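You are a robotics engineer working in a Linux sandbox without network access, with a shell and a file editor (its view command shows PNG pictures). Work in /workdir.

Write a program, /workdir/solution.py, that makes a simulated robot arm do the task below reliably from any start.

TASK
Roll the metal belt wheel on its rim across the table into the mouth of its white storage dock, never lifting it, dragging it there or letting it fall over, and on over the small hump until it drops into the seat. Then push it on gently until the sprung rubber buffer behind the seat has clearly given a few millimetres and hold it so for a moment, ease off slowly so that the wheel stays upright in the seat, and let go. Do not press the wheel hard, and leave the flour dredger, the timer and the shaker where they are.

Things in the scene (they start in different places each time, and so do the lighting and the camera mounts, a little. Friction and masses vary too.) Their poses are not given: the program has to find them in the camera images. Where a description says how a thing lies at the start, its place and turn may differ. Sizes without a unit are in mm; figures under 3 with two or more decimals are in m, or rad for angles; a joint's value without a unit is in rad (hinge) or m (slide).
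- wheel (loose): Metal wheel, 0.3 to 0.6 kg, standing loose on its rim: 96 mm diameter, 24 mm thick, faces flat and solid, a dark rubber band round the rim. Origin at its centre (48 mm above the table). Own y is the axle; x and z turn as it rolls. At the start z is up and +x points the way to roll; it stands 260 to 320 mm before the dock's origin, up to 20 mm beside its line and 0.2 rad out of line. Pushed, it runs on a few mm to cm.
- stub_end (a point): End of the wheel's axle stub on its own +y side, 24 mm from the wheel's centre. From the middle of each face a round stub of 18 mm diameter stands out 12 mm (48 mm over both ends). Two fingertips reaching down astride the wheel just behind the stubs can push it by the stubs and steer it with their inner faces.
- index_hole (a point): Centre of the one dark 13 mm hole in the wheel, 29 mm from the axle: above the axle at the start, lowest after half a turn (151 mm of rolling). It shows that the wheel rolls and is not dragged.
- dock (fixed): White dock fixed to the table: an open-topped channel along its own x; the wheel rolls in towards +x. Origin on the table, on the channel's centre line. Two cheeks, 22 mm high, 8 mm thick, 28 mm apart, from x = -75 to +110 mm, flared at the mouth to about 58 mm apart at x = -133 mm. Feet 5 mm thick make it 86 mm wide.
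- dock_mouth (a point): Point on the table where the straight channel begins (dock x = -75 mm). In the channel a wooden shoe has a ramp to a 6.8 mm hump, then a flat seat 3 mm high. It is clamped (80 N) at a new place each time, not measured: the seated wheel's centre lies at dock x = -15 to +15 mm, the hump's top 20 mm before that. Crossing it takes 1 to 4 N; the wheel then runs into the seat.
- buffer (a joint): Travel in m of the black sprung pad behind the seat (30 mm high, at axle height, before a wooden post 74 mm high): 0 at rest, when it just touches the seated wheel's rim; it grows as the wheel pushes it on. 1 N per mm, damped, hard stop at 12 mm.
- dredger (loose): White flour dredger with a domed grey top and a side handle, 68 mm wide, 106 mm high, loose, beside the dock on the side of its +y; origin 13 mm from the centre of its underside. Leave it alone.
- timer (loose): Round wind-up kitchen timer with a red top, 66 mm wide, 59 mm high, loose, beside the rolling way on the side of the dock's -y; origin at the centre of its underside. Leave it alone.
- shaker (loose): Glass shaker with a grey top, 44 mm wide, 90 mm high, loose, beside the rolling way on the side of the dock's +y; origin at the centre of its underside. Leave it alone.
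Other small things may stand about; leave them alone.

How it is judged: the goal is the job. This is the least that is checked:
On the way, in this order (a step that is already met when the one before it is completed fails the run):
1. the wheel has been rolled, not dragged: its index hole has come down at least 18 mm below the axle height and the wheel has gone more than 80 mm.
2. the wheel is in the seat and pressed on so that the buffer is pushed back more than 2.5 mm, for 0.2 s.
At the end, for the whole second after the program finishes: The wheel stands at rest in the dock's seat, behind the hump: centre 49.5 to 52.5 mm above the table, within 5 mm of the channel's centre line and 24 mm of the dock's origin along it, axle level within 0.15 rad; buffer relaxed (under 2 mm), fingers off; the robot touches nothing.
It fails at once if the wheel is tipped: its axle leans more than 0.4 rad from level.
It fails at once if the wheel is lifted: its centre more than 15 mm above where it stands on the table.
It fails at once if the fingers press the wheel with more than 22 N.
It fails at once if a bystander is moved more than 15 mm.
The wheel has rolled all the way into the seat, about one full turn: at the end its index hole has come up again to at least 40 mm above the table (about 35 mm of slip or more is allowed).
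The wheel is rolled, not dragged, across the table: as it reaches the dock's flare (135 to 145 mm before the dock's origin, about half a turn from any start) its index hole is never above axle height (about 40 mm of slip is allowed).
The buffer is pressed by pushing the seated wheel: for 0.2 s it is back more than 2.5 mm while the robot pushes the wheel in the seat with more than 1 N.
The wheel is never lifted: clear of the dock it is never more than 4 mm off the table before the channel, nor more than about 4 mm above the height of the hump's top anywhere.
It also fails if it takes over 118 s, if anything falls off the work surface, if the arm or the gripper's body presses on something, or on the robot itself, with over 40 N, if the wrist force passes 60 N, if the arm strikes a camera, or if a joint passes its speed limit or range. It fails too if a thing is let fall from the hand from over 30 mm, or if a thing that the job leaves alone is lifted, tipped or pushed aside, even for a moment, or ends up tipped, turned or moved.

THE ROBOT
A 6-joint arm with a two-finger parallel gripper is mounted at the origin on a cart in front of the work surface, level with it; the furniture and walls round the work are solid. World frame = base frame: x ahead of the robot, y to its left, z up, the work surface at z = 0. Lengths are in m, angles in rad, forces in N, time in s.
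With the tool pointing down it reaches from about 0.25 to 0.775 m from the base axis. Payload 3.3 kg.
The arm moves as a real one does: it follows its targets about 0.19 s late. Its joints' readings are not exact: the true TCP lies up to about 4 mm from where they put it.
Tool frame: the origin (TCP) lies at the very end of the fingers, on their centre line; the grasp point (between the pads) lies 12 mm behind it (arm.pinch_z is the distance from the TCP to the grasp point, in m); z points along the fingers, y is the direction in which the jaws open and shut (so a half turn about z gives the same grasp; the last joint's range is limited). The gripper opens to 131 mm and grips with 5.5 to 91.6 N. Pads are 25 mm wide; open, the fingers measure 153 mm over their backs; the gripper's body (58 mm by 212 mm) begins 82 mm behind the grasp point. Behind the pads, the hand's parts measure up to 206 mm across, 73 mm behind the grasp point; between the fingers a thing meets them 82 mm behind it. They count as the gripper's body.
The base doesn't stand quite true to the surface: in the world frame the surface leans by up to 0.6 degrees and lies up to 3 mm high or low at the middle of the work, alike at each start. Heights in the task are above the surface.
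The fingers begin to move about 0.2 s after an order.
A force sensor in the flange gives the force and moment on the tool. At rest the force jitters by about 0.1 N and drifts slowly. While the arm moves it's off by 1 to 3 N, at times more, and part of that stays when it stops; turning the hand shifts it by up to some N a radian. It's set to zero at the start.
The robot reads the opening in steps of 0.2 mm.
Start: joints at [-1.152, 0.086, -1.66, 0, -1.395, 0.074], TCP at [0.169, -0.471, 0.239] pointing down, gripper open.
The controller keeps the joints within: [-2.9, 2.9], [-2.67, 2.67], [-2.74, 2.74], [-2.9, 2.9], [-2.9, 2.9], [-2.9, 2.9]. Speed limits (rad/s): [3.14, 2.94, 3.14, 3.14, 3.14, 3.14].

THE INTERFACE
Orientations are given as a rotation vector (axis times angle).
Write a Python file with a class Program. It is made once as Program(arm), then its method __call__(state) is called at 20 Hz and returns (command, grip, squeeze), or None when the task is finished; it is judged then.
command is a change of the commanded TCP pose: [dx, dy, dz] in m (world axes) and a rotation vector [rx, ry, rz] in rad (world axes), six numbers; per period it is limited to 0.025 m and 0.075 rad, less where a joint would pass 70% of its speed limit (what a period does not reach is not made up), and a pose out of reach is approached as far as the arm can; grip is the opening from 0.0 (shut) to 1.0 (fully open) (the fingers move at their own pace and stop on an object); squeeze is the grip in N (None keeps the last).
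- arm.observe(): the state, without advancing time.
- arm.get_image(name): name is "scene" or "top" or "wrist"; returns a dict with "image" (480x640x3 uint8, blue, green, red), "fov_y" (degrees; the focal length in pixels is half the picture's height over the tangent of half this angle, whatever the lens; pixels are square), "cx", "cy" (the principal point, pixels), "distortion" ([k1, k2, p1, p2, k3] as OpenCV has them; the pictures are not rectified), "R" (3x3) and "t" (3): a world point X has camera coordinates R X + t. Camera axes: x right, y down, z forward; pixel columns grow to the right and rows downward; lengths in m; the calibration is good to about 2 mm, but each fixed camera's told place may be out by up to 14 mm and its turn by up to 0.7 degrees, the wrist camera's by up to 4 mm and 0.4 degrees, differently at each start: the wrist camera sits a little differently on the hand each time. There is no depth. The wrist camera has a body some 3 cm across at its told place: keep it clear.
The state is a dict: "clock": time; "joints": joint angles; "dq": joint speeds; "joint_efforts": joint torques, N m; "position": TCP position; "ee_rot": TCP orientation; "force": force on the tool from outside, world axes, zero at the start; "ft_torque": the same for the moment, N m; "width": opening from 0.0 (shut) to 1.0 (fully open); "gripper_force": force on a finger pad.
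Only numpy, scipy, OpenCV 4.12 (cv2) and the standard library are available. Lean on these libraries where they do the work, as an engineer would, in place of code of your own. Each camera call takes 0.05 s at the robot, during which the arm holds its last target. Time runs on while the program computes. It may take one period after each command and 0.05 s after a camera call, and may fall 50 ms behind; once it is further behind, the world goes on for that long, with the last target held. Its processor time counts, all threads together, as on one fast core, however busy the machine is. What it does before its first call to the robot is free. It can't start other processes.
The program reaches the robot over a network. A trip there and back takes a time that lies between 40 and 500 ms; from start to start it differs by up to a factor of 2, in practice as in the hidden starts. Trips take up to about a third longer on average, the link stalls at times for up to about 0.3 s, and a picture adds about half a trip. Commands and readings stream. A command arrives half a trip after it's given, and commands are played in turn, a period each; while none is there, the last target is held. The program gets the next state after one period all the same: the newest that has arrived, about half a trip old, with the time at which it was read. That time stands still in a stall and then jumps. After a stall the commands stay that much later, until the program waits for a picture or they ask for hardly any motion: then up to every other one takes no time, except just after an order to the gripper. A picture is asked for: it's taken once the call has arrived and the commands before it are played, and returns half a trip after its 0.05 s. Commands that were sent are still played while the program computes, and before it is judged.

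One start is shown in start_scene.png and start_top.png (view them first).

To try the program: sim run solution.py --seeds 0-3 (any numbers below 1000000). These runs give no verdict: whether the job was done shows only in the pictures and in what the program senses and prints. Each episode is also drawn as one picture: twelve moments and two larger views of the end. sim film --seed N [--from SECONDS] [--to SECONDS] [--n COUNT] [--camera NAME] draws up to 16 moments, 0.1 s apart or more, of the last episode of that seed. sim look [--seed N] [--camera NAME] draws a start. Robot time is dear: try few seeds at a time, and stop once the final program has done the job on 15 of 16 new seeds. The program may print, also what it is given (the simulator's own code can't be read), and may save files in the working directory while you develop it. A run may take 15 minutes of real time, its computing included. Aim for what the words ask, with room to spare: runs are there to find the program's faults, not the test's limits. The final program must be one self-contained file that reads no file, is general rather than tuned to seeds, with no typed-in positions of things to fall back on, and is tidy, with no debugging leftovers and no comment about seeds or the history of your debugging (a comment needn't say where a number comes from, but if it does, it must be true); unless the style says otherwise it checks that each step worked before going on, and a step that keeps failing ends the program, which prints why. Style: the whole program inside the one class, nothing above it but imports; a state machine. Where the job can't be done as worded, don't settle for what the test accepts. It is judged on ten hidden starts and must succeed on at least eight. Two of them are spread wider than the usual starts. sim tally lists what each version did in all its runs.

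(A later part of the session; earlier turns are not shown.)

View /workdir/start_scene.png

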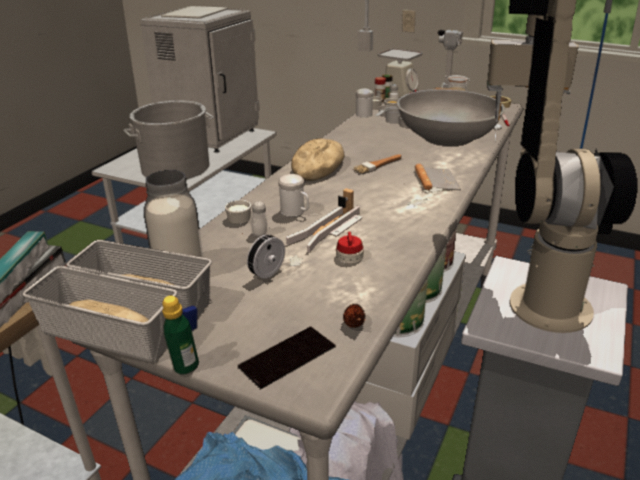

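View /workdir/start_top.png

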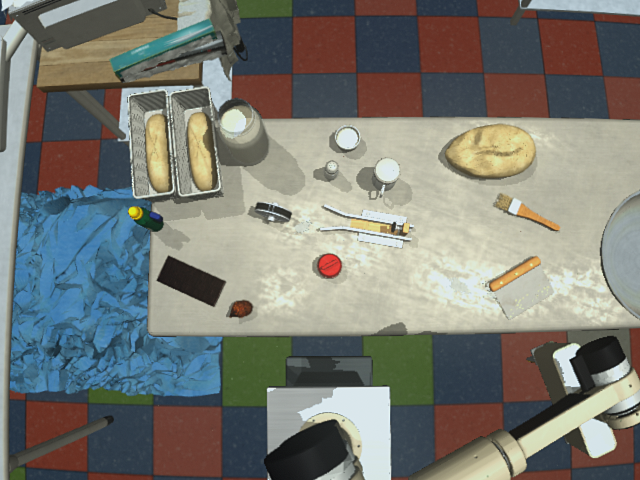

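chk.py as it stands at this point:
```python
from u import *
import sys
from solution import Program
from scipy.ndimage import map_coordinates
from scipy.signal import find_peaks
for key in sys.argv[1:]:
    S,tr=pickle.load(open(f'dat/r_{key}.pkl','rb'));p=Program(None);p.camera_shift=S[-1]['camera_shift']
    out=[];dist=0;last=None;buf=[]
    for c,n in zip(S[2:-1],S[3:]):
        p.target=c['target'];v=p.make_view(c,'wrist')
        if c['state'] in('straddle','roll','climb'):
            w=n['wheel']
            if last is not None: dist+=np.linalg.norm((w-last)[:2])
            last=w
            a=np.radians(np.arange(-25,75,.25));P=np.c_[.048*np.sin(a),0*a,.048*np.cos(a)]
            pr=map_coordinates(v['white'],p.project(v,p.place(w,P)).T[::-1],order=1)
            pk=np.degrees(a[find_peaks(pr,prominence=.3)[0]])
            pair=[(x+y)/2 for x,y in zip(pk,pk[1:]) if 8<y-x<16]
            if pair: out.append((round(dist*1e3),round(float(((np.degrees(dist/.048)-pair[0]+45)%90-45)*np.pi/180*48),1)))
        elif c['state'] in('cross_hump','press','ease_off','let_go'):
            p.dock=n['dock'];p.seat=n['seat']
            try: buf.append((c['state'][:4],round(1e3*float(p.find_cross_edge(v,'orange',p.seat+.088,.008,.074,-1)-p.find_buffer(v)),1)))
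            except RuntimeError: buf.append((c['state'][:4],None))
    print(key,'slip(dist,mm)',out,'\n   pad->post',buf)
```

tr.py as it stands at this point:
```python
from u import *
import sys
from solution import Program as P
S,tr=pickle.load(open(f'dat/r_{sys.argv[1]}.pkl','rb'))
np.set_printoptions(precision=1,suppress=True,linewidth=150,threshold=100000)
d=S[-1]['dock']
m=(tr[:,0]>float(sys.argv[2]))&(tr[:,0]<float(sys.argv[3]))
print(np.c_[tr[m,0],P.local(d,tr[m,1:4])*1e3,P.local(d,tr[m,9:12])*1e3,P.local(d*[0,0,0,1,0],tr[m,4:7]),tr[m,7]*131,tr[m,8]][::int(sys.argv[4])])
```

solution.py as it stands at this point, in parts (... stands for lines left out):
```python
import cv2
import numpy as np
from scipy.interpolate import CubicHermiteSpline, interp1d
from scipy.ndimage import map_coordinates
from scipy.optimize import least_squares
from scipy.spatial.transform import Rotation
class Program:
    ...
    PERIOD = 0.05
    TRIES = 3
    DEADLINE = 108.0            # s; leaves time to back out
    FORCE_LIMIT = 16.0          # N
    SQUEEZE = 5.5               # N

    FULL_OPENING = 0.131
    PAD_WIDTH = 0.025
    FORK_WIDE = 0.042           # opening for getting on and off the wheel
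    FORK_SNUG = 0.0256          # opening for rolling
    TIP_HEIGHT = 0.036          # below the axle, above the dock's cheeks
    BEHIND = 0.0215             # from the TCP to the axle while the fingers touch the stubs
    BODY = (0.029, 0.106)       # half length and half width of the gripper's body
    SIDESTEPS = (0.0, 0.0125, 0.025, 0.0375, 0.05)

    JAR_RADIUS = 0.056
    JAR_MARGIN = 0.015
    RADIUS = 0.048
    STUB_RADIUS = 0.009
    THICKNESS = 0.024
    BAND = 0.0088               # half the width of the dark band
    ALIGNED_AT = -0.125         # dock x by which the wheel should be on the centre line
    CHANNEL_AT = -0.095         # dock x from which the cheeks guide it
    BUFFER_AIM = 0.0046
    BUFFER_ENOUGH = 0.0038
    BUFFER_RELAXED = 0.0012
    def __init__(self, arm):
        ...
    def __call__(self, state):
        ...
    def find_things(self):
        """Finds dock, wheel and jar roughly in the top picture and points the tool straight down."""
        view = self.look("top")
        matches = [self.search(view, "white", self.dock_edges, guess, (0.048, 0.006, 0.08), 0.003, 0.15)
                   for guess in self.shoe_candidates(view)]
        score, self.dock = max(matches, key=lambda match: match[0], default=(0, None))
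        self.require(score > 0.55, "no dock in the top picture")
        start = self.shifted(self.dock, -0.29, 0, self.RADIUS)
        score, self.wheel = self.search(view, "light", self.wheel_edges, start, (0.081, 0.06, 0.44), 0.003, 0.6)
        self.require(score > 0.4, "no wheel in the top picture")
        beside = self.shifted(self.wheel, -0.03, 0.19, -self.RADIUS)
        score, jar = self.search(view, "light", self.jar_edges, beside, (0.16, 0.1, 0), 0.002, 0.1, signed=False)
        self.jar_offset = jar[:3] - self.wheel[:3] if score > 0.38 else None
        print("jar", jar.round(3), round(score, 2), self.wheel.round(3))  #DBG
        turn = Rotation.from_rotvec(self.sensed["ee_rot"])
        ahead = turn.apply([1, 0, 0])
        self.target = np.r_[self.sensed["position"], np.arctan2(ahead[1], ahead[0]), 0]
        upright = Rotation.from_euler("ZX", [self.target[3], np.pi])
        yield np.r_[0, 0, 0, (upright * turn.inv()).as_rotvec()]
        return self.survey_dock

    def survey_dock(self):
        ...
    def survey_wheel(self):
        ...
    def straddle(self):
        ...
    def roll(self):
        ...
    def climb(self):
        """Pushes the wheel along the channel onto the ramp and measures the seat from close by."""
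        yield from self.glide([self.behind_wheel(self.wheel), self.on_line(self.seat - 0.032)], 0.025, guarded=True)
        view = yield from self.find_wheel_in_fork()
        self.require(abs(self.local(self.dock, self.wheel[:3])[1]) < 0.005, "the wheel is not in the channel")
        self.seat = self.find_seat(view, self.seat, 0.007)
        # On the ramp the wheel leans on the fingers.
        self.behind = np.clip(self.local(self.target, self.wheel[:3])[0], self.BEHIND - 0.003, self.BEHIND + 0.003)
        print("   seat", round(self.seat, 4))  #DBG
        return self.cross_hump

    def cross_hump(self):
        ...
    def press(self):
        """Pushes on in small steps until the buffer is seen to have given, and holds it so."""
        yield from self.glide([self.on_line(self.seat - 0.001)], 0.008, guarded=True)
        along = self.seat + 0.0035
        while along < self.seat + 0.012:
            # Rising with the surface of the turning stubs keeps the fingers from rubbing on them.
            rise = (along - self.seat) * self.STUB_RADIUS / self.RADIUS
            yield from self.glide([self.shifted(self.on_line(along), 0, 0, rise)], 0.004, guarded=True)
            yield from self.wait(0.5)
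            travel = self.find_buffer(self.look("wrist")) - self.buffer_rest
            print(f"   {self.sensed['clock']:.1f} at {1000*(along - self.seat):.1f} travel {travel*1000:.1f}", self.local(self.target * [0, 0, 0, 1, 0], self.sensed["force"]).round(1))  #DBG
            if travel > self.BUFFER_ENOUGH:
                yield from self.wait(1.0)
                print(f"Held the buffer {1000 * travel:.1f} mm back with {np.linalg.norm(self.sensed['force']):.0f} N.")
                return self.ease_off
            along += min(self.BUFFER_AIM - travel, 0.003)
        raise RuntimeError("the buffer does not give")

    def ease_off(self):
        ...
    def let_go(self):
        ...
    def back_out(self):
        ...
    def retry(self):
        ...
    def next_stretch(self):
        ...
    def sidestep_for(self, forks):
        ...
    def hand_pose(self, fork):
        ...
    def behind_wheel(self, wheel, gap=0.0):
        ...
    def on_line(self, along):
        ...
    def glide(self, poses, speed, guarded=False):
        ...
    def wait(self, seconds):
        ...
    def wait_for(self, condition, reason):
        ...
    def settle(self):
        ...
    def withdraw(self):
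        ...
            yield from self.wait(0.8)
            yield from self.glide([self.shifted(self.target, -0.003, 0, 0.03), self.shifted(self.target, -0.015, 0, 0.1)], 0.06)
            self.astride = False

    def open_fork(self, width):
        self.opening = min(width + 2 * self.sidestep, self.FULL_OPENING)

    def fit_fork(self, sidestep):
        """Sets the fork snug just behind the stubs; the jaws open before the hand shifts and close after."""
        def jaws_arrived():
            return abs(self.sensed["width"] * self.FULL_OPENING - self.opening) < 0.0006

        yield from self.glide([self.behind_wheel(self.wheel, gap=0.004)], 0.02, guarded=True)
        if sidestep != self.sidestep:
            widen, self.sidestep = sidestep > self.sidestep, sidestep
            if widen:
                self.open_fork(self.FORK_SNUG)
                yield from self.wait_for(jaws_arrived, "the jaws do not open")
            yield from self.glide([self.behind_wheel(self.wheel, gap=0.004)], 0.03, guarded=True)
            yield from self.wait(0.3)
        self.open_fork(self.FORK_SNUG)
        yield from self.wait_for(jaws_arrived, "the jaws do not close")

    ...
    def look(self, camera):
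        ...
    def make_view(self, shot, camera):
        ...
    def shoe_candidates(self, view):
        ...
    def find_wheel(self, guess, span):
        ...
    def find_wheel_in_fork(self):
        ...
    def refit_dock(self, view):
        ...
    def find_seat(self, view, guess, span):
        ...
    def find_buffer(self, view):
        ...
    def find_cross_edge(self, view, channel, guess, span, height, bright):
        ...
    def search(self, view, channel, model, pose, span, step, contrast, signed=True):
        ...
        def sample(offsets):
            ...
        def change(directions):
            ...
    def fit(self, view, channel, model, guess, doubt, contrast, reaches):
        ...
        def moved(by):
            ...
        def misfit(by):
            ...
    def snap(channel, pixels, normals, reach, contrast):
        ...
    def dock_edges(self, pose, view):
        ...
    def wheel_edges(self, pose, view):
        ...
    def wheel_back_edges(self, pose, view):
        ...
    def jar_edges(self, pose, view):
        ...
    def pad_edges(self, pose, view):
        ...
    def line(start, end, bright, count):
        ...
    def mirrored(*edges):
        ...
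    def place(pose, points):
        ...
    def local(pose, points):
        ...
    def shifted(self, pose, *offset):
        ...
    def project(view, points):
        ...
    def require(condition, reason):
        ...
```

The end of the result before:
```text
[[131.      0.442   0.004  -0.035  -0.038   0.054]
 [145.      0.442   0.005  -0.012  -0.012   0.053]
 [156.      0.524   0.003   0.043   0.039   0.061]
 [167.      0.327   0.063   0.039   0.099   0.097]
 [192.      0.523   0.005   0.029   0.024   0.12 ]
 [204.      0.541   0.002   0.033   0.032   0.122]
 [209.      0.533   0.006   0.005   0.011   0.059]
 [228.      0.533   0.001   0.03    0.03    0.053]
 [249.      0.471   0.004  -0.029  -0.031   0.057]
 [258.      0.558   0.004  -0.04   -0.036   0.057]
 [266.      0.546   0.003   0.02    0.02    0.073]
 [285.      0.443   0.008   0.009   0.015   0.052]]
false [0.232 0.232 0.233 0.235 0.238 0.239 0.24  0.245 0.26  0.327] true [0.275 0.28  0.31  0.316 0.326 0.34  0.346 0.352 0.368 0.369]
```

```bash
cd /workdir; sed -i 's/if score > 0.38 else None/if score > 0.3 else None/' solution.py; cat solution.py wrap.txt > dev.py; sim run dev.py --seeds 131,249,258 | tee log1.txt; python3 chk.py $(awk '/saved/{print $2}' log1.txt)
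```

```text
seed 131: ran (68.82 s, 0.53 s of it while the program computed)
  peaks (forces smoothed over 0.04 s; joint_speed as a share of its limit): {'wrist_N': 5.97, 'joint_speed': 0.18}
  printed:
    jar [ 0.794  0.206  0.    -1.638  0.   ] 0.4 [ 0.659  0.157  0.048 -1.638  0.   ]
    dock [ 0.6114 -0.0984 -0.0043 -1.7112  0.    ] 0.98 shift [-0.0017  0.0001 -0.    ] seat -0.011
    8.7 wheel [-260.9   15.5   48.8] h 0.052 lean 0.005 share 1.00 in fork [  38.9    4.4 -118.4] -0.021 [ 1.3 -1.3 -0. ] j6 1.98
       room 0.0188 sidestep 0.05
    10.8 wheel [-260.9   15.5   49.6] h 0.054 lean 0.003 share 1.00 in fork [ 29.5  49.9 -74.2] 0.001 [ 0.4 -1.1  0.3] j6 2.02
    13.7 wheel [-261.3   15.4   49. ] h 0.055 lean 0.004 share 0.98 in fork [29.1 49.9 13. ] 0.001 [ 1.2 -1.3  1. ] j6 2.02
       room 0.0184 sidestep 0.05
       plan [-0.2492  0.0156  0.    ] h -0.018 lead -0.064 sidestep 0.05
    16.4 wheel [-247.3   16.2   49.2] h 0.061 lean 0.006 share 0.98 in fork [23.5 50.  13.2] 0.006 [ 0.3 -1.4  0.6] j6 1.99
       room 0.0217 sidestep 0.05
       plan [-0.2353  0.0164  0.    ] h -0.032 lead -0.064 sidestep 0.05
    18.1 wheel [-234.1   16.7   49.4] h 0.062 lean 0.003 share 1.00 in fork [22.7 49.7 13.4] 0.001 [ 0.5 -0.7 -0. ] j6 1.96
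       room 0.0262 sidestep 0.05
       plan [-0.2221  0.0168  0.    ] h -0.053 lead -0.064 sidestep 0.05
    19.7 wheel [-221.6   17.5   49.3] h 0.065 lean 0.004 share 0.95 in fork [22.  50.  13.3] 0.003 [-0.5 -1.2  0.6] j6 1.94
       room 0.0213 sidestep 0.0375
       plan [-0.2096  0.0173  0.    ] h -0.082 lead -0.064 sidestep 0.0375
    23.5 wheel [-207.4   18.7   49.4] h 0.083 lean 0.007 share 0.97 in fork [23.8 37.8 13.4] 0.018 [ 0.  -1.2  0.6] j6 1.91
       room 0.0208 sidestep 0.025
       plan [-0.1954  0.0184  0.    ] h -0.129 lead -0.064 sidestep 0.025
    27.5 wheel [-193.7   20.1   49.4] h 0.090 lean 0.008 share 1.00 in fork [23.2 25.3 13.4] 0.007 [ 0.1 -1.2  0.3] j6 1.87
       refit [-1.2  0.4  0. ] -0.0002 0.98
       room 0.0182 sidestep 0.0
       plan [-0.1806  0.0188  0.    ] h -0.217 lead -0.064 sidestep 0.0
    33.7 wheel [-178.2   18.6   49.3] h -0.205 lean 0.003 share 1.00 in fork [23.8  1.8 13.3] 0.077 [ 0.4 -2.   1.1] j6 2.20
       refit [-0.2 -0.4  0. ] -0.0001 1.0
       room 0.0606 sidestep 0.0
       plan [-0.166   0.0154  0.    ] h -0.354 lead -0.064 sidestep 0.0
    36.1 wheel [-164.    14.8   49.3] h -0.340 lean 0.004 share 1.00 in fork [23.6  1.7 13.3] 0.078 [-0.2 -2.3  1.4] j6 2.31
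       refit [-0.  -0.2  0. ] -0.0001 0.98
       room 0.0860 sidestep 0.0
       plan [-0.1419  0.0073  0.    ] h -0.315 lead 0.040 sidestep 0.0
    39.0 wheel [-140.3    6.9   49.2] h -0.325 lean 0.009 share 1.00 in fork [23.1 -0.8 13.2] -0.050 [ 0.4 -2.1  0.9] j6 2.14
       refit [1.  0.2 0. ] -0.0001 0.98
       room 0.1091 sidestep 0.0
       plan [-0.1293  0.0034  0.    ] h -0.212 lead 0.064 sidestep 0.0
    41.3 wheel [-127.5    2.9   49.2] h -0.216 lean 0.004 share 1.00 in fork [23.3 -1.6 13.2] -0.068 [ 0.1 -1.5  1.8] j6 2.00
       refit [0.  0.2 0. ] -0.0003 1.0
       room 0.1130 sidestep 0.0
       plan [-0.1155  0.0008  0.    ] h -0.113 lead 0.064 sidestep 0.0
    43.4 wheel [-113.8    1.    49.2] h -0.082 lean 0.001 share 1.00 in fork [23.2 -1.  13.2] -0.033 [-0.3 -1.9 -0.5] j6 1.88
       refit [0.  0.2 0. ] -0.0 0.98
       room 0.1131 sidestep 0.0
       plan [-0.0945 -0.0001  0.    ] h -0.019 lead 0.064 sidestep 0.0
    45.8 wheel [-92.6  -0.2  49. ] h -0.023 lean 0.006 share 1.00 in fork [23.3 -1.6 13. ] -0.068 [-0.5 -1.4  1.4] j6 1.75
    49.3 wheel [-41.7  -1.3  55.6] h -0.020 lean -0.002 share 1.00 in fork [22.8 -1.3 19.6] -0.020 [-1.  -2.3  0.9] j6 1.72
       seat -0.0112
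       crossed 0.73 [-0.0032 -0.002   0.051 ] rest 0.0552
       56.0 at 3.5 travel 3.4 [-3.5 -2.9 -2. ]
       57.5 at 4.7 travel 4.4 [-4.3 -2.3 -2.2]
    Held the buffer 4.4 mm back with 5 N.
       eased travel -0.8 [ 2.6 -3.7  2.2]
       final -0.8 -2.2 0.009 1.00 j6 1.7015122039205681
    Done: the wheel stands in the seat.
    saved 5901
seed 249: ran (76.85 s, 0.66 s of it while the program computed)
  peaks (forces smoothed over 0.04 s; joint_speed as a share of its limit): {'wrist_N': 7.0, 'joint_speed': 0.18}
  printed:
    jar [ 0.787  0.209 -0.    -1.87   0.   ] 0.52 [ 0.638  0.188  0.048 -1.87   0.   ]
    dock [ 0.6179 -0.075  -0.0048 -1.7573  0.    ] 0.92 shift [ 0.0036 -0.0001 -0.    ] seat 0.0138
    8.8 wheel [-264.8  -20.5   46.8] h -0.131 lean 0.009 share 1.00 in fork [  36.6    7.7 -121. ] -0.018 [-2.   0.5  0.5] j6 2.26
       room 0.0232 sidestep 0.05
    10.9 wheel [-264.   -20.5   47.9] h -0.135 lean 0.006 share 1.00 in fork [ 30.2  50.1 -73.9] -0.003 [-2.9 -0.   0.4] j6 2.31
    13.7 wheel [-264.2  -21.1   49.6] h -0.127 lean 0.006 share 1.00 in fork [29.4 49.4 13.6] 0.008 [-2.6 -0.2 -0.1] j6 2.31
       room 0.0245 sidestep 0.05
       plan [-0.2522 -0.0219  0.    ] h -0.015 lead 0.064 sidestep 0.05
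    17.7 wheel [-253.4  -21.9   49.3] h -0.038 lean 0.009 share 1.00 in fork [20.3 48.7 13.3] -0.087 [-5.4  3.1  4.9] j6 2.10
       room 0.0177 sidestep 0.0375
       plan [-0.2414 -0.0217  0.    ] h 0.062 lead 0.064 sidestep 0.0375
    23.5 wheel [-241.9  -22.2   49.3] h 0.043 lean 0.010 share 0.98 in fork [20.8 35.8 13.3] -0.083 [-3.5  1.   2.4] j6 1.99
       room 0.0231 sidestep 0.0375
       plan [-0.2299 -0.0211  0.    ] h 0.131 lead 0.064 sidestep 0.0375
    25.8 wheel [-230.3  -21.5   49.6] h 0.120 lean 0.015 share 1.00 in fork [21.  35.8 13.6] -0.075 [-2.5  2.7  3.1] j6 1.91
       room 0.0159 sidestep 0.025
       plan [-0.2183 -0.0196  0.    ] h 0.191 lead 0.064 sidestep 0.025
    31.1 wheel [-219.4  -19.5   49.6] h 0.178 lean 0.007 share 1.00 in fork [20.4 23.9 13.6] -0.077 [-4.1  2.5  5.4] j6 1.82
       room 0.0198 sidestep 0.025
       plan [-0.2049 -0.0164  0.    ] h 0.239 lead 0.064 sidestep 0.025
    33.2 wheel [-205.3  -17.1   49.3] h 0.219 lean 0.011 share 0.98 in fork [20.9 23.1 13.3] -0.084 [-2.9  1.6  3.2] j6 1.75
       room 0.0247 sidestep 0.025
       plan [-0.1887 -0.0129  0.    ] h 0.270 lead 0.064 sidestep 0.025
    35.4 wheel [-189.   -13.2   49.6] h 0.264 lean 0.014 share 1.00 in fork [21.1 23.4 13.6] -0.070 [-3.   1.9  1.3] j6 1.69
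       refit [ 0.7 -0.4  0. ] -0.0003 0.92
       room 0.0194 sidestep 0.0125
       plan [-0.1597 -0.0048  0.    ] h 0.236 lead -0.045 sidestep 0.0125
    39.8 wheel [-176.6   -9.3   49.6] h 0.259 lean 0.008 share 1.00 in fork [23.1 12.5 13.6] -0.005 [-1.3 -0.1 -0.5] j6 1.74
       refit [ 0. -0.  0.] -0.0003 0.96
       room 0.0156 sidestep 0.0
       plan [-0.1546 -0.0041  0.    ] h 0.197 lead -0.064 sidestep 0.0
    44.7 wheel [-152.1   -3.5   49.5] h 0.213 lean 0.009 share 1.00 in fork [24.   1.7 13.5] 0.080 [-2.6  0.8  2.7] j6 1.83
       refit [ 0.1 -0.1  0. ] -0.0005 0.98
       room 0.0363 sidestep 0.0
       plan [-0.1401 -0.0015  0.    ] h 0.125 lead -0.064 sidestep 0.0
    46.8 wheel [-137.7   -1.    49.5] h 0.138 lean 0.010 share 1.00 in fork [23.9  1.8 13.5] 0.077 [-2.6  0.3  0.9] j6 1.88
       refit [ 0.1 -0.1  0. ] -0.0006 0.96
       room 0.0546 sidestep 0.0
       plan [-0.1258  0.0002  0.    ] h 0.060 lead -0.064 sidestep 0.0
    48.9 wheel [-123.3    0.6   49.4] h 0.075 lean 0.008 share 1.00 in fork [23.9  1.8 13.4] 0.079 [-4.3 -0.3  2.5] j6 1.93
       refit [0. 0. 0.] -0.0002 1.0
       room 0.0740 sidestep 0.0
       plan [-0.1098  0.0011  0.    ] h 0.009 lead -0.064 sidestep 0.0
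    50.9 wheel [-107.3    1.2   49.4] h 0.016 lean 0.009 share 1.00 in fork [24.   1.6 13.4] 0.070 [-3.6 -0.3  0.8] j6 1.95
       room 0.0955 sidestep 0.0
       plan [-0.0853  0.001   0.    ] h -0.029 lead -0.064 sidestep 0.0
    53.2 wheel [-83.    1.3  49.6] h -0.017 lean 0.008 share 1.00 in fork [23.7  1.9 13.6] 0.076 [-4.6  0.   0.9] j6 1.96
    57.4 wheel [-17.2   0.5  56.2] h 0.001 lean 0.014 share 1.00 in fork [22.5  0.5 20.2] 0.001 [-4.4 -0.5  0.8] j6 1.76
       seat 0.0125
       crossed 0.83 [0.0225 0.002  0.051 ] rest 0.0557
       63.9 at 3.5 travel 3.1 [-7.4  0.1 -0.8]
       65.5 at 5.0 travel 4.4 [-8.2 -0.5 -2.4]
    Held the buffer 4.4 mm back with 9 N.
       eased travel -1.0 [-1.9 -0.1 -0.2]
       final -2.4 0.8 0.010 1.00 j6 1.7460323335712153
    Done: the wheel stands in the seat.
    saved 3045
seed 258: ran (65.27 s, 0.85 s of it while the program computed)
  peaks (forces smoothed over 0.04 s; joint_speed as a share of its limit): {'wrist_N': 6.97, 'joint_speed': 0.18}
  printed:
    jar [ 0.8    0.211  0.    -1.757  0.   ] 0.58 [ 0.661  0.176  0.048 -1.757  0.   ]
    dock [ 0.6178 -0.0834 -0.0032 -1.7315  0.    ] 0.99 shift [ 0.0001  0.0029 -0.    ] seat 0.0041
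    8.8 wheel [-266.6    2.1   46.9] h -0.051 lean 0.008 share 1.00 in fork [  36.4    0.5 -119.2] -0.026 [1.1 1.3 1.1] j6 2.12
       room 0.0166 sidestep 0.05
    11.0 wheel [-266.     2.1   48.1] h -0.049 lean 0.005 share 1.00 in fork [ 30.1  50.1 -73.9] 0.002 [0.9 0.8 1.1] j6 2.18
    13.8 wheel [-265.8    1.7   49.6] h -0.048 lean 0.007 share 1.00 in fork [29.7 49.6 13.6] 0.001 [1.6 0.5 1.2] j6 2.18
       room 0.0176 sidestep 0.05
       plan [-0.2358  0.0006  0.    ] h -0.026 lead 0.036 sidestep 0.05
    17.8 wheel [-236.     0.5   49.6] h -0.047 lean 0.008 share 1.00 in fork [21.3 49.1 13.6] -0.058 [-0.5  2.4  3.2] j6 2.06
       room 0.0158 sidestep 0.0375
       plan [-0.206  -0.0003  0.    ] h -0.012 lead 0.057 sidestep 0.0375
    23.6 wheel [-206.8   -0.5   49.4] h -0.036 lean 0.008 share 0.97 in fork [20.7 36.2 13.4] -0.080 [-2.2  2.8  6.2] j6 1.98
       room 0.0193 sidestep 0.0125
       plan [-0.1768 -0.0008  0.    ] h 0.011 lead 0.064 sidestep 0.0125
    30.1 wheel [-178.1   -0.4   49.3] h -0.018 lean 0.012 share 1.00 in fork [20.2 11.5 13.3] -0.093 [-2.1  3.2  6.8] j6 1.89
       refit [ 0.7 -1.   0. ] -0.0006 0.77
       room 0.0404 sidestep 0.0
       plan [-0.1568  0.0002  0.    ] h -0.010 lead 0.012 sidestep 0.0
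    35.2 wheel [-155.6    0.4   49.4] h -0.021 lean 0.011 share 1.00 in fork [22.7 -0.  13.4] -0.022 [0.3 0.9 0.6] j6 1.93
       refit [ 0.2 -0.1  0. ] -0.0002 0.85
       room 0.0632 sidestep 0.0
       plan [-1.338e-01  1.000e-04  0.000e+00] h -0.009 lead 0.019 sidestep 0.0
    37.4 wheel [-1.339e+02 -1.000e-01  5.050e+01] h -0.018 lean 0.004 share 0.98 in fork [21.5 -0.6 14.5] -0.027 [1.  0.4 0.7] j6 1.89
       refit [ 0. -0.  0.] -0.0052 0.82
       room 0.0836 sidestep 0.0
       plan [-0.1119 -0.0006  0.    ] h 0.019 lead 0.050 sidestep 0.0
    39.7 wheel [-109.9   -0.7   49.5] h -0.004 lean 0.014 share 1.00 in fork [23.4 -1.3 13.5] -0.072 [-0.3  0.9  1.5] j6 1.80
       room 0.1073 sidestep 0.0
       plan [-0.0879 -0.0005  0.    ] h 0.016 lead 0.032 sidestep 0.0
    41.9 wheel [-86.   -0.6  49.5] h -0.010 lean 0.010 share 1.00 in fork [23.4 -0.8 13.5] -0.058 [0.3 0.2 0.5] j6 1.79
    45.9 wheel [-27.   -0.7  56. ] h -0.006 lean 0.011 share 1.00 in fork [22.4 -0.7 20. ] -0.006 [-0.3  0.3  1.6] j6 1.74
       seat 0.0032
       crossed 0.8 [ 0.0112 -0.      0.051 ] rest 0.0546
       52.5 at 3.5 travel 3.6 [-6.   0.   1.6]
       54.0 at 4.5 travel 4.3 [-6.9 -0.5  1.4]
    Held the buffer 4.3 mm back with 7 N.
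       eased travel -0.1 [1.1 0.3 0. ]
       final -2.1 -0.6 0.008 1.00 j6 1.7258685501839672
    Done: the wheel stands in the seat.
    saved 21703
seed 131 drawn, picture: /workdir/pics/film_14_131.png
seed 249 drawn, picture: /workdir/pics/film_14_249.png
seed 258 drawn, picture: /workdir/pics/film_14_258.png
3 run
5901 slip(dist,mm) [(0, -0.3), (14, -0.2), (27, -0.1), (40, -0.3), (54, 0.5), (68, -0.8), (82, 0.3), (97, 0.6), (122, 1.0), (150, 0.7), (171, 1.0), (222, -0.2)] 
   pad->post [('cros', None), ('pres', 29.1), ('pres', 28.1), ('ease', None), ('let_', 33.4)]
3045 slip(dist,mm) [(0, -0.4), (11, 0.2), (22, 0.1), (34, 0.0), (45, -0.2), (76, -0.1), (90, 0.1), (115, 0.3), (130, 0.4), (144, 0.5), (160, 0.6), (184, 0.1), (250, -0.7)] 
   pad->post [('cros', 32.2), ('pres', 29.2), ('pres', 27.9), ('ease', 33.2), ('let_', 33.5)]
21703 slip(dist,mm) [(0, -0.4), (30, -0.0), (88, -1.0), (111, -1.0), (157, -1.4), (181, -1.5), (240, -2.3)] 
   pad->post [('cros', None), ('pres', 29.8), ('pres', 29.0), ('ease', None), ('let_', 33.5)]
```

```bash
cd /workdir; python3 - <<'E'
s=open('solution.py').read()
a='''            # Rising with the surface of the turning stubs keeps the fingers from rubbing on them.
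            rise = (along - self.seat) * self.STUB_RADIUS / self.RADIUS
'''
assert a in s
s=s.replace(a,'''            # Rising somewhat less than the surface of the turning stubs eases the rubbing without lifting the wheel.
            rise = 0.6 * (along - self.seat) * self.STUB_RADIUS / self.RADIUS
''')
open('solution.py','w').write(s)
E
cat solution.py wrap.txt > dev.py; sim run dev.py --seeds 8,115,116 > log1.txt; grep -vE "wheel \[|plan|refit|room" log1.txt; python3 chk.py $(awk '/saved/{print $2}' log1.txt)
```

```text
seed 8: ran (57.44 s, 0.75 s of it while the program computed)
  peaks (forces smoothed over 0.04 s; joint_speed as a share of its limit): {'wrist_N': 9.23, 'joint_speed': 0.18}
  printed:
    jar [ 0.721  0.145  0.    -1.619  0.   ] 0.11 [ 0.436  0.04   0.048 -1.619  0.   ]
    dock [ 0.4681 -0.2476 -0.0046 -1.4614  0.    ] 0.91 shift [ 0.0024  0.0004 -0.    ] seat 0.014
       seat 0.0125
       crossed 0.82 [0.0205 0.     0.051 ] rest 0.0545
       46.5 at 3.5 travel 4.2 [-6.  -0.3 -2.4]
    Held the buffer 4.2 mm back with 7 N.
       eased travel 0.0 [-0.9 -0.1 -0.4]
       final -2.7 0.8 0.006 1.00 j6 1.0982338467041455
    Done: the wheel stands in the seat.
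    saved 1389
seed 115: ran (55.07 s, 0.78 s of it while the program computed)
  peaks (forces smoothed over 0.04 s; joint_speed as a share of its limit): {'wrist_N': 7.69, 'joint_speed': 0.2}
  printed:
    jar [ 0.72   0.358  0.    -1.565  0.   ] 0.22 [ 0.452  0.221  0.048 -1.565  0.   ]
    dock [ 0.4922 -0.0877 -0.0074 -1.4474  0.    ] 0.98 shift [-0.0024  0.0015 -0.    ] seat -0.0127
       seat -0.0133
       crossed 0.88 [-0.0053  0.002   0.051 ] rest 0.0542
       44.0 at 3.5 travel 4.0 [-8.   1.5  2.1]
    Held the buffer 4.0 mm back with 9 N.
       eased travel -0.2 [-0.5  0.1  0.3]
       final -2.2 0.3 0.008 1.00 j6 1.4595385172801234
    Done: the wheel stands in the seat.
    saved 6087
seed 116: ran (56.99 s, 0.62 s of it while the program computed)
  peaks (forces smoothed over 0.04 s; joint_speed as a share of its limit): {'wrist_N': 8.34, 'joint_speed': 0.17}
  printed:
    jar [ 0.794  0.219  0.    -1.487  0.   ] 0.45 [ 0.525  0.05   0.048 -1.487  0.   ]
    dock [ 0.588  -0.2428 -0.003  -1.3992  0.    ] 1.0 shift [-0.0028 -0.0005 -0.    ] seat 0.0027
       seat 0.0018
       crossed 0.84 [ 0.0118 -0.      0.051 ] rest 0.0554
       44.1 at 3.5 travel 3.3 [-6.4  1.6  0.7]
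       45.6 at 4.8 travel 4.2 [-7.1  1.7 -0.3]
    Held the buffer 4.2 mm back with 7 N.
       eased travel -1.4 [0.4 0.4 0.5]
       final -2.4 -0.4 0.006 1.00 j6 1.125504550969063
    Done: the wheel stands in the seat.
    saved 19080
seed 8 drawn, picture: /workdir/pics/film_17_8.png
seed 115 drawn, picture: /workdir/pics/film_17_115.png
seed 116 drawn, picture: /workdir/pics/film_17_116.png
3 run
1389 slip(dist,mm) [(0, 0.0), (20, -0.1), (42, -0.6), (66, -0.2), (97, -0.5), (129, -0.2), (155, -1.0), (176, -0.5), (201, -1.4), (227, -0.6)] 
   pad->post [('cros', None), ('pres', 29.5), ('ease', None), ('let_', 33.8)]
6087 slip(dist,mm) [(0, 0.3), (31, -0.0), (94, 0.2), (125, -0.5), (156, -0.2), (179, -0.2), (201, -0.9), (224, -0.7), (269, -1.2)] 
   pad->post [('cros', None), ('pres', 29.3), ('ease', None), ('let_', 33.7)]
19080 slip(dist,mm) [(0, 0.2), (21, -0.0), (44, 0.2), (75, -0.1), (106, -0.4), (156, 0.1), (182, -0.3), (257, -1.1)] 
   pad->post [('cros', None), ('pres', 29.0), ('pres', 28.1), ('ease', None), ('let_', 33.7)]
```

```bash
cd /workdir; python3 tr.py 1389 39.5 53 3
```

```text
[[ 40.  -39.2   0.8  36.8 -39.2   0.   36.   -4.3   2.6   4.8  25.7   2.8]
 [ 40.1 -39.2   0.8  36.8 -37.9   0.   36.   -4.1   2.8   4.7  25.7   2.8]
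 [ 40.3 -39.2   0.8  36.8 -35.7   0.   36.   -4.1   2.8   4.7  25.7   2.8]
 [ 40.4 -39.1   0.8  36.8 -33.4   0.   36.   -4.6   2.6   4.1  25.7   2.7]
 [ 40.6 -38.2   0.6  36.7 -31.1   0.   36.   -4.3   3.3   4.6  25.7   2.8]
 [ 40.7 -36.6   0.5  36.6 -28.8   0.   36.   -4.1   3.1   3.8  25.7   3. ]
 [ 40.8 -34.9   0.4  36.6 -26.6   0.   36.   -4.2   4.3   5.1  25.7   3.3]
 [ 41.  -32.1   0.2  36.4 -24.3   0.   36.   -3.4   2.8   3.2  25.7   2.3]
 [ 41.2 -30.2  -0.1  36.3 -22.    0.   36.   -3.7   2.8   4.2  25.7   2.6]
 [ 41.3 -28.7  -0.2  36.2 -19.8   0.   36.   -3.5   2.4   2.1  25.7   2.3]
 [ 41.5 -26.2  -0.1  36.2 -18.5   0.   36.   -3.5   2.3   2.4  25.7   2.1]
 [ 41.6 -24.6  -0.2  36.2 -18.2   0.   36.   -2.9   1.9   1.9  25.7   1.8]
 [ 41.8 -21.6  -0.1  36.2 -18.2   0.   36.   -2.9   0.7   1.5  25.7   1.5]
 [ 41.9 -19.1  -0.1  36.3 -18.2   0.   36.   -1.    1.3   0.7  25.7   1.5]
 [ 42.  -18.4  -0.1  36.3 -18.2   0.   36.   -1.    1.5   0.4  25.7   1.4]
 [ 42.2 -18.   -0.1  36.4 -18.2   0.   36.   -0.6   0.9   0.7  25.7   1.4]
 [ 42.4 -18.   -0.1  36.4 -18.2   0.   36.   -0.5   0.7   0.4  25.7   1.3]
 [ 42.5 -18.   -0.1  36.4 -18.2   0.   36.   -0.5   0.9   0.3  25.7   1.3]
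 [ 43.2 -18.   -0.1  36.4 -17.7   0.   36.   -0.4   0.6  -0.   25.7   1.1]
 [ 43.4 -18.   -0.1  36.4 -16.6   0.   36.   -0.5   0.5  -0.5  25.7   1.1]
 [ 43.5 -18.   -0.   36.4 -15.4  -0.   36.   -0.5   0.5  -0.2  25.7   1.1]
 [ 43.6 -17.7  -0.   36.5 -14.2   0.   36.   -0.5  -0.1  -0.4  25.7   0.9]
 [ 43.8 -17.   -0.1  36.4 -13.1   0.   36.   -3.1   1.1   1.1  25.7   1. ]
 [ 43.9 -16.2   0.   36.5 -12.4   0.   36.   -2.9   0.7   0.9  25.7   0.8]
 [ 44.1 -14.9   0.   36.4 -12.2   0.   36.   -4.2   1.4   1.2  25.7   1. ]
 [ 44.2 -13.8   0.   36.4 -11.9  -0.   36.   -4.6   1.5   0.   25.7   1.1]
 [ 44.4 -12.7   0.   36.4 -11.4  -0.   36.1  -5.2   2.    0.2  25.7   1.2]
 [ 44.5 -12.2   0.   36.4 -10.8  -0.   36.1  -5.1   1.6   0.1  25.7   1.3]
 [ 44.7 -11.9  -0.   36.4 -10.2  -0.   36.2  -4.6   2.    0.2  25.7   1.3]
 [ 44.9 -11.5  -0.   36.5  -9.6   0.   36.2  -5.2   1.5   0.1  25.7   1.3]
 [ 45.  -11.1  -0.   36.5  -8.9   0.   36.3  -4.3   1.1   0.4  25.7   1.4]
 [ 45.1 -10.5  -0.1  36.5  -8.3  -0.   36.3  -4.7   1.1  -0.4  25.7   1.6]
 [ 45.3  -9.8  -0.2  36.5  -7.9  -0.   36.4  -5.    0.3  -0.3  25.7   1.7]
 [ 45.5  -9.3  -0.2  36.5  -7.7  -0.   36.4  -5.6   0.   -1.   25.7   2. ]
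 [ 45.6  -8.7  -0.3  36.6  -7.7  -0.   36.4  -6.1  -0.1  -1.1  25.7   2.2]
 [ 45.8  -8.2  -0.2  36.6  -7.7  -0.   36.4  -6.4  -0.2  -1.3  25.7   2.3]
 [ 45.9  -7.9  -0.2  36.6  -7.7  -0.   36.4  -6.4  -0.5  -1.4  25.7   2.4]
 [ 46.6  -7.6  -0.1  36.7  -7.7  -0.   36.4  -6.4  -0.6  -2.2  25.7   2.5]
 [ 46.7  -7.6  -0.1  36.8  -7.7  -0.   36.4  -6.3  -0.2  -2.3  25.7   2.5]
 [ 46.9  -7.6  -0.   36.8  -7.7  -0.   36.4  -6.2  -0.5  -2.4  25.7   2.4]
 [ 47.   -7.6  -0.   36.8  -7.7  -0.   36.4  -6.3  -0.4  -2.5  25.7   2.4]
 [ 47.1  -7.6  -0.   36.8  -7.7  -0.   36.4  -6.4  -0.5  -2.4  25.7   2.4]
 [ 47.3  -7.6  -0.   36.8  -7.7  -0.   36.4  -6.2  -0.3  -2.5  25.7   2.4]
 [ 47.5  -7.6  -0.   36.8  -7.7  -0.   36.4  -6.2  -0.3  -2.5  25.7   2.4]
 [ 47.6  -7.6  -0.   36.8  -7.8  -0.   36.4  -6.4  -0.1  -2.3  25.7   2.4]
 [ 47.8  -7.6  -0.   36.8  -8.2   0.   36.4  -6.3  -0.5  -2.4  25.7   2.4]
 [ 47.9  -7.6  -0.   36.8  -8.6  -0.   36.4  -6.6  -0.4  -2.4  25.7   2.4]
 [ 48.1  -7.6  -0.   36.8  -9.1   0.   36.3  -6.4  -0.5  -2.4  25.7   2.4]
 [ 48.2  -7.6  -0.   36.8  -9.5  -0.   36.3  -6.3  -0.4  -2.4  25.7   2.4]
 [ 48.4  -7.6  -0.   36.8 -10.    0.   36.3  -6.2  -0.2  -2.4  25.7   2.4]
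 [ 48.5  -7.6  -0.   36.8 -10.4  -0.   36.3  -6.4   0.1  -2.4  25.7   2.4]
 [ 48.7  -7.6  -0.   36.8 -10.9  -0.   36.3  -6.2  -0.1  -2.5  25.7   2.4]
 [ 48.8  -8.    0.   36.7 -11.3   0.   36.2  -3.6  -0.1  -1.6  25.7   1.5]
 [ 49.   -9.3  -0.2  36.4 -11.8  -0.   36.2  -1.7  -0.5  -1.1  25.7   1.3]
 [ 49.1 -10.2  -0.3  36.5 -12.2   0.   36.2  -2.   -0.5  -1.8  25.7   0.7]
 [ 49.3 -10.7  -0.1  36.7 -12.7  -0.   36.2  -2.1  -0.8  -1.   25.7   0.5]
 [ 49.4 -11.1   0.   36.7 -13.1   0.   36.2  -2.4  -0.5  -0.7  25.7   0.4]
 [ 49.6 -11.6   0.   36.7 -13.6  -0.   36.1  -2.3  -0.5  -1.   25.7   0.4]
 [ 49.7 -12.    0.1  36.7 -14.1  -0.   36.1  -2.    0.1  -0.5  25.7   0.3]
 [ 49.9 -12.6   0.1  36.7 -14.5   0.   36.1  -1.9  -0.1  -0.3  25.7   0.3]
 [ 50.  -13.    0.   36.6 -15.   -0.   36.1  -1.6   0.   -0.7  25.7   0.3]
 [ 50.2 -13.5   0.1  36.6 -15.4   0.   36.1  -1.4  -0.3  -0.3  25.7   0.3]
 [ 50.3 -13.9   0.1  36.6 -15.9  -0.   36.1  -1.4  -0.4  -0.2  25.7   0.2]
 [ 50.4 -14.2   0.   36.6 -16.3   0.   36.   -1.   -0.3   0.1  25.7   0.2]
 [ 50.6 -14.8   0.   36.5 -16.8  -0.   36.   -0.9  -0.    0.2  25.7   0.2]
 [ 50.7 -15.2   0.   36.5 -17.1   0.   36.   -1.3   0.1  -0.   25.7   0.2]
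 [ 50.9 -15.8  -0.   36.5 -17.2  -0.   36.   -0.6  -0.3  -0.   25.7   0.2]
 [ 51.1 -16.2  -0.   36.5 -17.2  -0.   36.   -0.7  -0.4  -0.6  25.7   0.2]
 [ 51.2 -16.5  -0.   36.4 -17.2  -0.   36.   -0.8  -0.3  -0.6  25.7   0.2]
 [ 51.3 -16.8  -0.   36.4 -17.2  -0.   36.   -0.8  -0.2  -0.3  25.7   0.2]
 [ 52.  -16.9  -0.   36.4 -17.2  -0.   36.   -1.   -0.1  -0.3  25.7   0.2]
 [ 52.1 -16.9  -0.   36.4 -17.2  -0.   36.   -1.1  -0.3  -0.2  25.7   0.2]
 [ 52.3 -16.9  -0.   36.4 -17.2  -0.   36.   -1.1  -0.3  -0.4  25.7   0.2]
 [ 52.4 -16.9  -0.   36.4 -17.2  -0.   36.   -1.   -0.2  -0.6  25.7   0.2]
 [ 52.6 -16.9  -0.   36.4 -17.2  -0.   36.   -1.4  -0.8  -0.2  40.3   0. ]
 [ 52.7 -16.9  -0.   36.4 -17.2  -0.   36.3  -1.4  -0.6  -0.4  41.8   0. ]
 [ 52.9 -16.9  -0.   36.4 -17.6   0.   40.1  -1.5  -0.7  -0.2  41.9   0. ]
 [ 53.  -16.9  -0.   36.4 -18.4   0.   48.2  -1.3  -0.6  -0.4  41.9   0. ]]
```

```bash
cd /workdir; python3 - <<'E'
s=open('solution.py').read()
def rep(a,b):
    global s
    assert s.count(a)==1,(s.count(a),a)
    s=s.replace(a,b)
rep("    FORK_SNUG = 0.0256          # opening for rolling\n","    FORK_SNUG = 0.0256          # opening for steering\n    FORK_LOOSE = 0.031          # opening in the channel, where the cheeks steer\n")
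rep('''        yield from self.glide([self.behind_wheel(self.wheel), self.on_line''','''        self.open_fork(self.FORK_LOOSE)
        yield from self.wait_for(self.jaws_arrived, "the jaws do not open")
        yield from self.glide([self.behind_wheel(self.wheel), self.on_line''')
rep('''        def jaws_arrived():
            return abs(self.sensed["width"] * self.FULL_OPENING - self.opening) < 0.0006

''','')
s=s.replace("wait_for(jaws_arrived","wait_for(self.jaws_arrived")
rep('''    def fit_fork(''','''    def jaws_arrived(self):
        return abs(self.sensed["width"] * self.FULL_OPENING - self.opening) < 0.0006

    def fit_fork(''')
open('solution.py','w').write(s)
E
cat solution.py wrap.txt > dev.py; sim run dev.py --seeds 8,116,4 > log1.txt; grep -vE "wheel \[ ?-[12][0-9][0-9]|plan|refit|room" log1.txt; python3 chk.py $(awk '/saved/{print $2}' log1.txt); python3 tr.py 1389 35 50 5
```

```text
seed 8: ran (56.6 s, 0.5 s of it while the program computed)
  peaks (forces smoothed over 0.04 s; joint_speed as a share of its limit): {'wrist_N': 7.2, 'joint_speed': 0.18}
  printed:
    jar [ 0.721  0.145  0.    -1.619  0.   ] 0.11 [ 0.436  0.04   0.048 -1.619  0.   ]
    dock [ 0.4681 -0.2476 -0.0046 -1.4614  0.    ] 0.91 shift [ 0.0024  0.0004 -0.    ] seat 0.014
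    33.9 wheel [-93.    1.   49.7] h 0.017 lean 0.014 share 1.00 in fork [25.5  1.8 13.7] 0.067 [-2.5  0.3  1.6] j6 1.31
    39.1 wheel [-16.    3.1  56.8] h 0.001 lean -0.000 share 1.00 in fork [23.5  3.1 20.8] 0.001 [-2.8 -0.8  0.5] j6 1.11
       seat 0.0125
       crossed 0.83 [0.0205 0.002  0.051 ] rest 0.0546
       45.6 at 3.5 travel 3.9 [-8.2 -0.7  2.9]
    Held the buffer 3.9 mm back with 9 N.
       eased travel -0.0 [-1.6 -0.8 -0.1]
       final -2.6 2.4 0.003 1.00 j6 1.0977564588204207
    Done: the wheel stands in the seat.
    saved 1389
seed 116: ran (56.02 s, 0.74 s of it while the program computed)
  peaks (forces smoothed over 0.04 s; joint_speed as a share of its limit): {'wrist_N': 9.36, 'joint_speed': 0.17}
  printed:
    jar [ 0.794  0.219  0.    -1.487  0.   ] 0.45 [ 0.525  0.05   0.048 -1.487  0.   ]
    dock [ 0.588  -0.2428 -0.003  -1.3992  0.    ] 1.0 shift [-0.0028 -0.0005 -0.    ] seat 0.0027
    34.1 wheel [-79.1   0.8  50.1] h -0.017 lean 0.019 share 1.00 in fork [24.4  1.7 14.1] 0.067 [-1.1  2.5  4.8] j6 1.31
    38.3 wheel [-28.2   1.3  57.5] h -0.006 lean 0.011 share 1.00 in fork [22.6  1.3 21.5] -0.006 [-0.2  0.1  0.9] j6 1.14
       seat 0.0018
       crossed 0.85 [ 0.0098 -0.      0.051 ] rest 0.0539
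       45.0 at 3.5 travel 4.4 [-7.4 -0.7  5. ]
    Held the buffer 4.4 mm back with 9 N.
       eased travel 0.1 [0.9 0.2 0.2]
       final -2.7 1.2 0.005 1.00 j6 1.1256654635201624
    Done: the wheel stands in the seat.
    saved 19080
seed 4: ran (67.58 s, 0.56 s of it while the program computed)
  peaks (forces smoothed over 0.04 s; joint_speed as a share of its limit): {'wrist_N': 7.31, 'joint_speed': 0.19}
  printed:
    jar [ 0.786  0.207  0.    -1.591  0.   ] 0.56 [ 0.528  0.106  0.048 -1.591  0.   ]
    dock [ 0.4759 -0.1863 -0.0067 -1.7381  0.    ] 0.97 shift [-0.003   0.0017 -0.    ] seat 0.0045
    40.2 wheel [-99.9  -0.6  48.3] h -0.022 lean 0.012 share 1.00 in fork [21.1 -1.3 12.3] -0.063 [-3.2 -0.1  1.1] j6 1.64
    42.5 wheel [-78.2  -0.7  48.4] h 0.013 lean 0.012 share 1.00 in fork [21.1 -1.3 12.4] -0.065 [-2.8  0.4  1.9] j6 1.56
    46.9 wheel [-28.9   0.2  54.4] h 0.006 lean 0.009 share 1.00 in fork [20.1  0.2 18.4] 0.006 [-4.1 -0.5  1.8] j6 1.54
       seat 0.0048
       crossed 0.82 [ 0.0128 -0.      0.051 ] rest 0.0549
       54.1 at 3.5 travel 3.6 [-8.2 -0.2  2.6]
       55.8 at 4.5 travel 4.2 [-9.5 -0.4  2.2]
    Held the buffer 4.2 mm back with 10 N.
       eased travel -0.0 [-1.7 -0.8 -0. ]
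       final -1.4 0.1 0.007 1.00 j6 1.5096871752909247
    Done: the wheel stands in the seat.
    saved 14173
seed 4 drawn, picture: /workdir/pics/film_20_4.png
seed 8 drawn, picture: /workdir/pics/film_20_8.png
seed 116 drawn, picture: /workdir/pics/film_20_116.png
3 run
1389 slip(dist,mm) [(0, 0.0), (21, -0.0), (42, -0.5), (66, -0.1), (97, -0.6), (130, -0.4), (155, -0.8), (178, -0.3), (204, -0.7)] 
   pad->post [('cros', None), ('pres', 29.7), ('ease', None), ('let_', 33.8)]
19080 slip(dist,mm) [(0, 0.1), (21, -0.1), (43, 0.1), (69, -2.6), (101, 0.1), (156, 0.1), (181, -0.3), (257, -1.1)] 
   pad->post [('cros', None), ('pres', 29.4), ('ease', None), ('let_', 33.9)]
14173 slip(dist,mm) [(0, -0.2), (14, -0.3), (28, 0.2), (44, -0.0), (87, -0.5), (117, -0.9), (155, -0.9), (176, -0.3), (198, -0.2), (220, -0.6), (269, -1.3)] 
   pad->post [('cros', None), ('pres', 29.5), ('pres', 28.9), ('ease', None), ('let_', 33.3)]
[[  35.  -118.2    0.1   36.3 -115.2    0.6   36.    -1.9   -0.6   -0.    31.     0. ]
 [  35.3 -117.6   -0.1   36.2 -110.6    0.6   36.    -2.1   -0.8    0.3   31.     0.1]
 [  35.5 -115.4    0.4   36.3 -104.5    0.5   36.    -1.4   -0.6    0.3   31.     0. ]
 [  35.7 -112.9    0.7   36.4  -98.3    0.5   36.    -2.    -1.    -0.8   31.     0. ]
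 [  36.  -105.4    0.6   36.4  -92.2    0.4   36.    -1.8   -0.7    0.    31.     0. ]
 [  36.2 -100.8    0.6   36.4  -86.1    0.4   36.    -2.1   -0.7    0.1   31.     0.1]
 [  36.5  -94.     0.5   36.4  -79.9    0.3   36.    -2.1   -0.9   -0.5   31.     0.1]
 [  36.8  -87.3    0.4   36.4  -73.8    0.3   36.    -1.5   -0.8    0.4   31.     0.1]
 [  37.   -81.2    0.4   36.4  -67.7    0.2   36.    -1.6   -0.8    0.4   31.     0.1]
 [  37.3  -74.8    0.3   36.4  -61.5    0.2   36.    -1.3   -0.7   -0.5   31.     0.1]
 [  37.5  -69.     0.3   36.5  -55.4    0.1   36.    -2.6   -0.9    1.2   31.     0.7]
 [  37.8  -62.8    0.2   36.4  -49.3    0.1   36.    -4.    -1.5    1.1   31.     0.8]
 [  38.   -56.8    0.2   36.4  -43.2    0.    36.    -3.6   -0.7    1.9   31.     0.8]
 [  38.3  -50.8    0.2   36.4  -39.6    0.    36.    -3.4   -0.8    1.5   31.     0.8]
 [  38.5  -45.3    0.1   36.4  -39.5   -0.    36.    -2.5   -0.4    0.9   31.     0.6]
 [  39.2  -39.4    0.1   36.4  -38.9   -0.    36.    -2.6   -0.8    0.3   31.     0.2]
 [  39.5  -39.3    0.1   36.4  -35.6   -0.    36.    -2.5   -0.8    0.4   31.     0.2]
 [  39.7  -38.6    0.1   36.4  -31.8    0.    36.    -2.3   -1.3    0.3   31.     0.2]
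 [  40.   -36.     0.1   36.4  -28.    -0.    36.    -2.    -0.7   -0.4   31.     0.1]
 [  40.2  -32.9    0.    36.4  -24.1   -0.    36.    -1.5   -0.5    0.3   31.     0.1]
 [  40.5  -29.6    0.1   36.4  -20.3   -0.    36.    -1.5   -0.8   -0.4   31.     0. ]
 [  40.7  -26.     0.1   36.4  -18.     0.    36.    -2.5   -0.3   -0.8   31.     0. ]
 [  41.   -21.9    0.1   36.4  -18.    -0.    36.    -2.    -0.3   -0.5   31.     0. ]
 [  41.2  -18.8    0.1   36.4  -18.    -0.    36.    -2.3   -0.9   -0.4   31.     0.1]
 [  41.5  -17.9    0.1   36.4  -18.    -0.    36.    -1.9   -0.4   -1.1   31.     0.1]
 [  41.7  -17.8    0.1   36.4  -17.9   -0.    36.    -2.1   -0.7   -1.2   31.     0.1]
 [  42.4  -17.8    0.1   36.4  -16.8   -0.    36.    -2.    -0.9   -1.1   31.     0.1]
 [  42.8  -17.7    0.1   36.4  -14.8   -0.    36.    -2.2   -0.5   -1.1   31.     0.1]
 [  43.   -16.8    0.1   36.4  -12.8   -0.    36.    -2.5   -0.1   -1.1   31.     0.1]
 [  43.2  -15.6    0.    36.4  -12.    -0.    36.    -2.    -0.3   -0.4   31.     0.2]
 [  43.5  -13.7    0.1   36.4  -11.5    0.    36.    -1.6   -0.7   -0.4   31.     0.2]
 [  43.7  -12.2    0.1   36.4  -10.5    0.    36.1   -2.8   -0.4    0.1   31.     0.4]
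 [  44.   -11.5    0.    36.5   -9.5   -0.    36.2   -3.9   -0.4    0.8   31.     0.9]
 [  44.2  -10.6    0.    36.5   -8.5    0.    36.3   -5.4    0.2    0.9   31.     1.5]
 [  44.5   -9.6    0.    36.6   -7.6   -0.    36.4   -6.9    0.1    1.7   31.     2.3]
 [  44.7   -8.7   -0.    36.7   -7.5    0.    36.4   -8.1    0.7    3.    31.     3. ]
 [  45.    -8.    -0.1   36.7   -7.5    0.    36.4   -7.7   -0.5    2.8   31.     3. ]
 [  45.7   -7.7   -0.1   36.7   -7.5    0.    36.4   -8.1   -0.6    3.    31.     3.2]
 [  45.9   -7.7   -0.1   36.7   -7.5    0.    36.4   -7.9   -0.9    3.2   31.     3.2]
 [  46.1   -7.7   -0.1   36.7   -7.5    0.    36.4   -8.2   -0.7    3.1   31.     3.2]
 [  46.5   -7.7   -0.1   36.7   -7.5    0.    36.4   -8.    -0.8    3.1   31.     3.2]
 [  46.7   -7.7   -0.1   36.8   -7.5   -0.    36.4   -8.1   -0.6    3.    31.     3.2]
 [  47.    -7.7   -0.1   36.7   -8.1    0.    36.4   -8.1   -0.5    3.    31.     3.2]
 [  47.1   -7.7   -0.1   36.7   -8.8    0.    36.3   -8.2   -0.8    3.    31.     3.2]
 [  47.4   -7.7   -0.1   36.8   -9.6    0.    36.3   -8.    -0.5    3.    31.     3.2]
 [  47.7   -7.7   -0.1   36.7  -10.3    0.    36.3   -8.1   -0.5    2.9   31.     3.2]
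 [  47.9   -7.7   -0.1   36.8  -11.1    0.    36.2   -8.4   -0.3    2.9   31.     3.3]
 [  48.2   -7.7   -0.1   36.8  -11.8    0.    36.2   -8.3   -0.4    2.9   31.     3.2]
 [  48.4   -7.7   -0.1   36.8  -12.6   -0.    36.2   -8.3    0.     2.9   31.     3.2]
 [  48.7   -8.9   -0.3   36.3  -13.3   -0.    36.1   -3.1    0.9    4.2   31.     2.7]
 [  49.   -11.9   -0.9   36.   -14.1   -0.    36.1   -0.5   -0.6   -0.5   31.     0.8]
 [  49.2  -13.    -0.3   36.5  -14.9   -0.    36.1   -1.    -0.7   -0.5   31.     0.1]
 [  49.4  -13.7   -0.1   36.5  -15.6   -0.    36.1   -2.2   -0.7   -0.5   31.     0. ]
 [  49.7  -14.4   -0.    36.5  -16.4   -0.    36.    -2.1   -0.4   -0.3   31.     0. ]
 [  49.9  -15.1   -0.    36.5  -16.9    0.    36.    -1.7   -0.9   -0.2   31.     0. ]]
```

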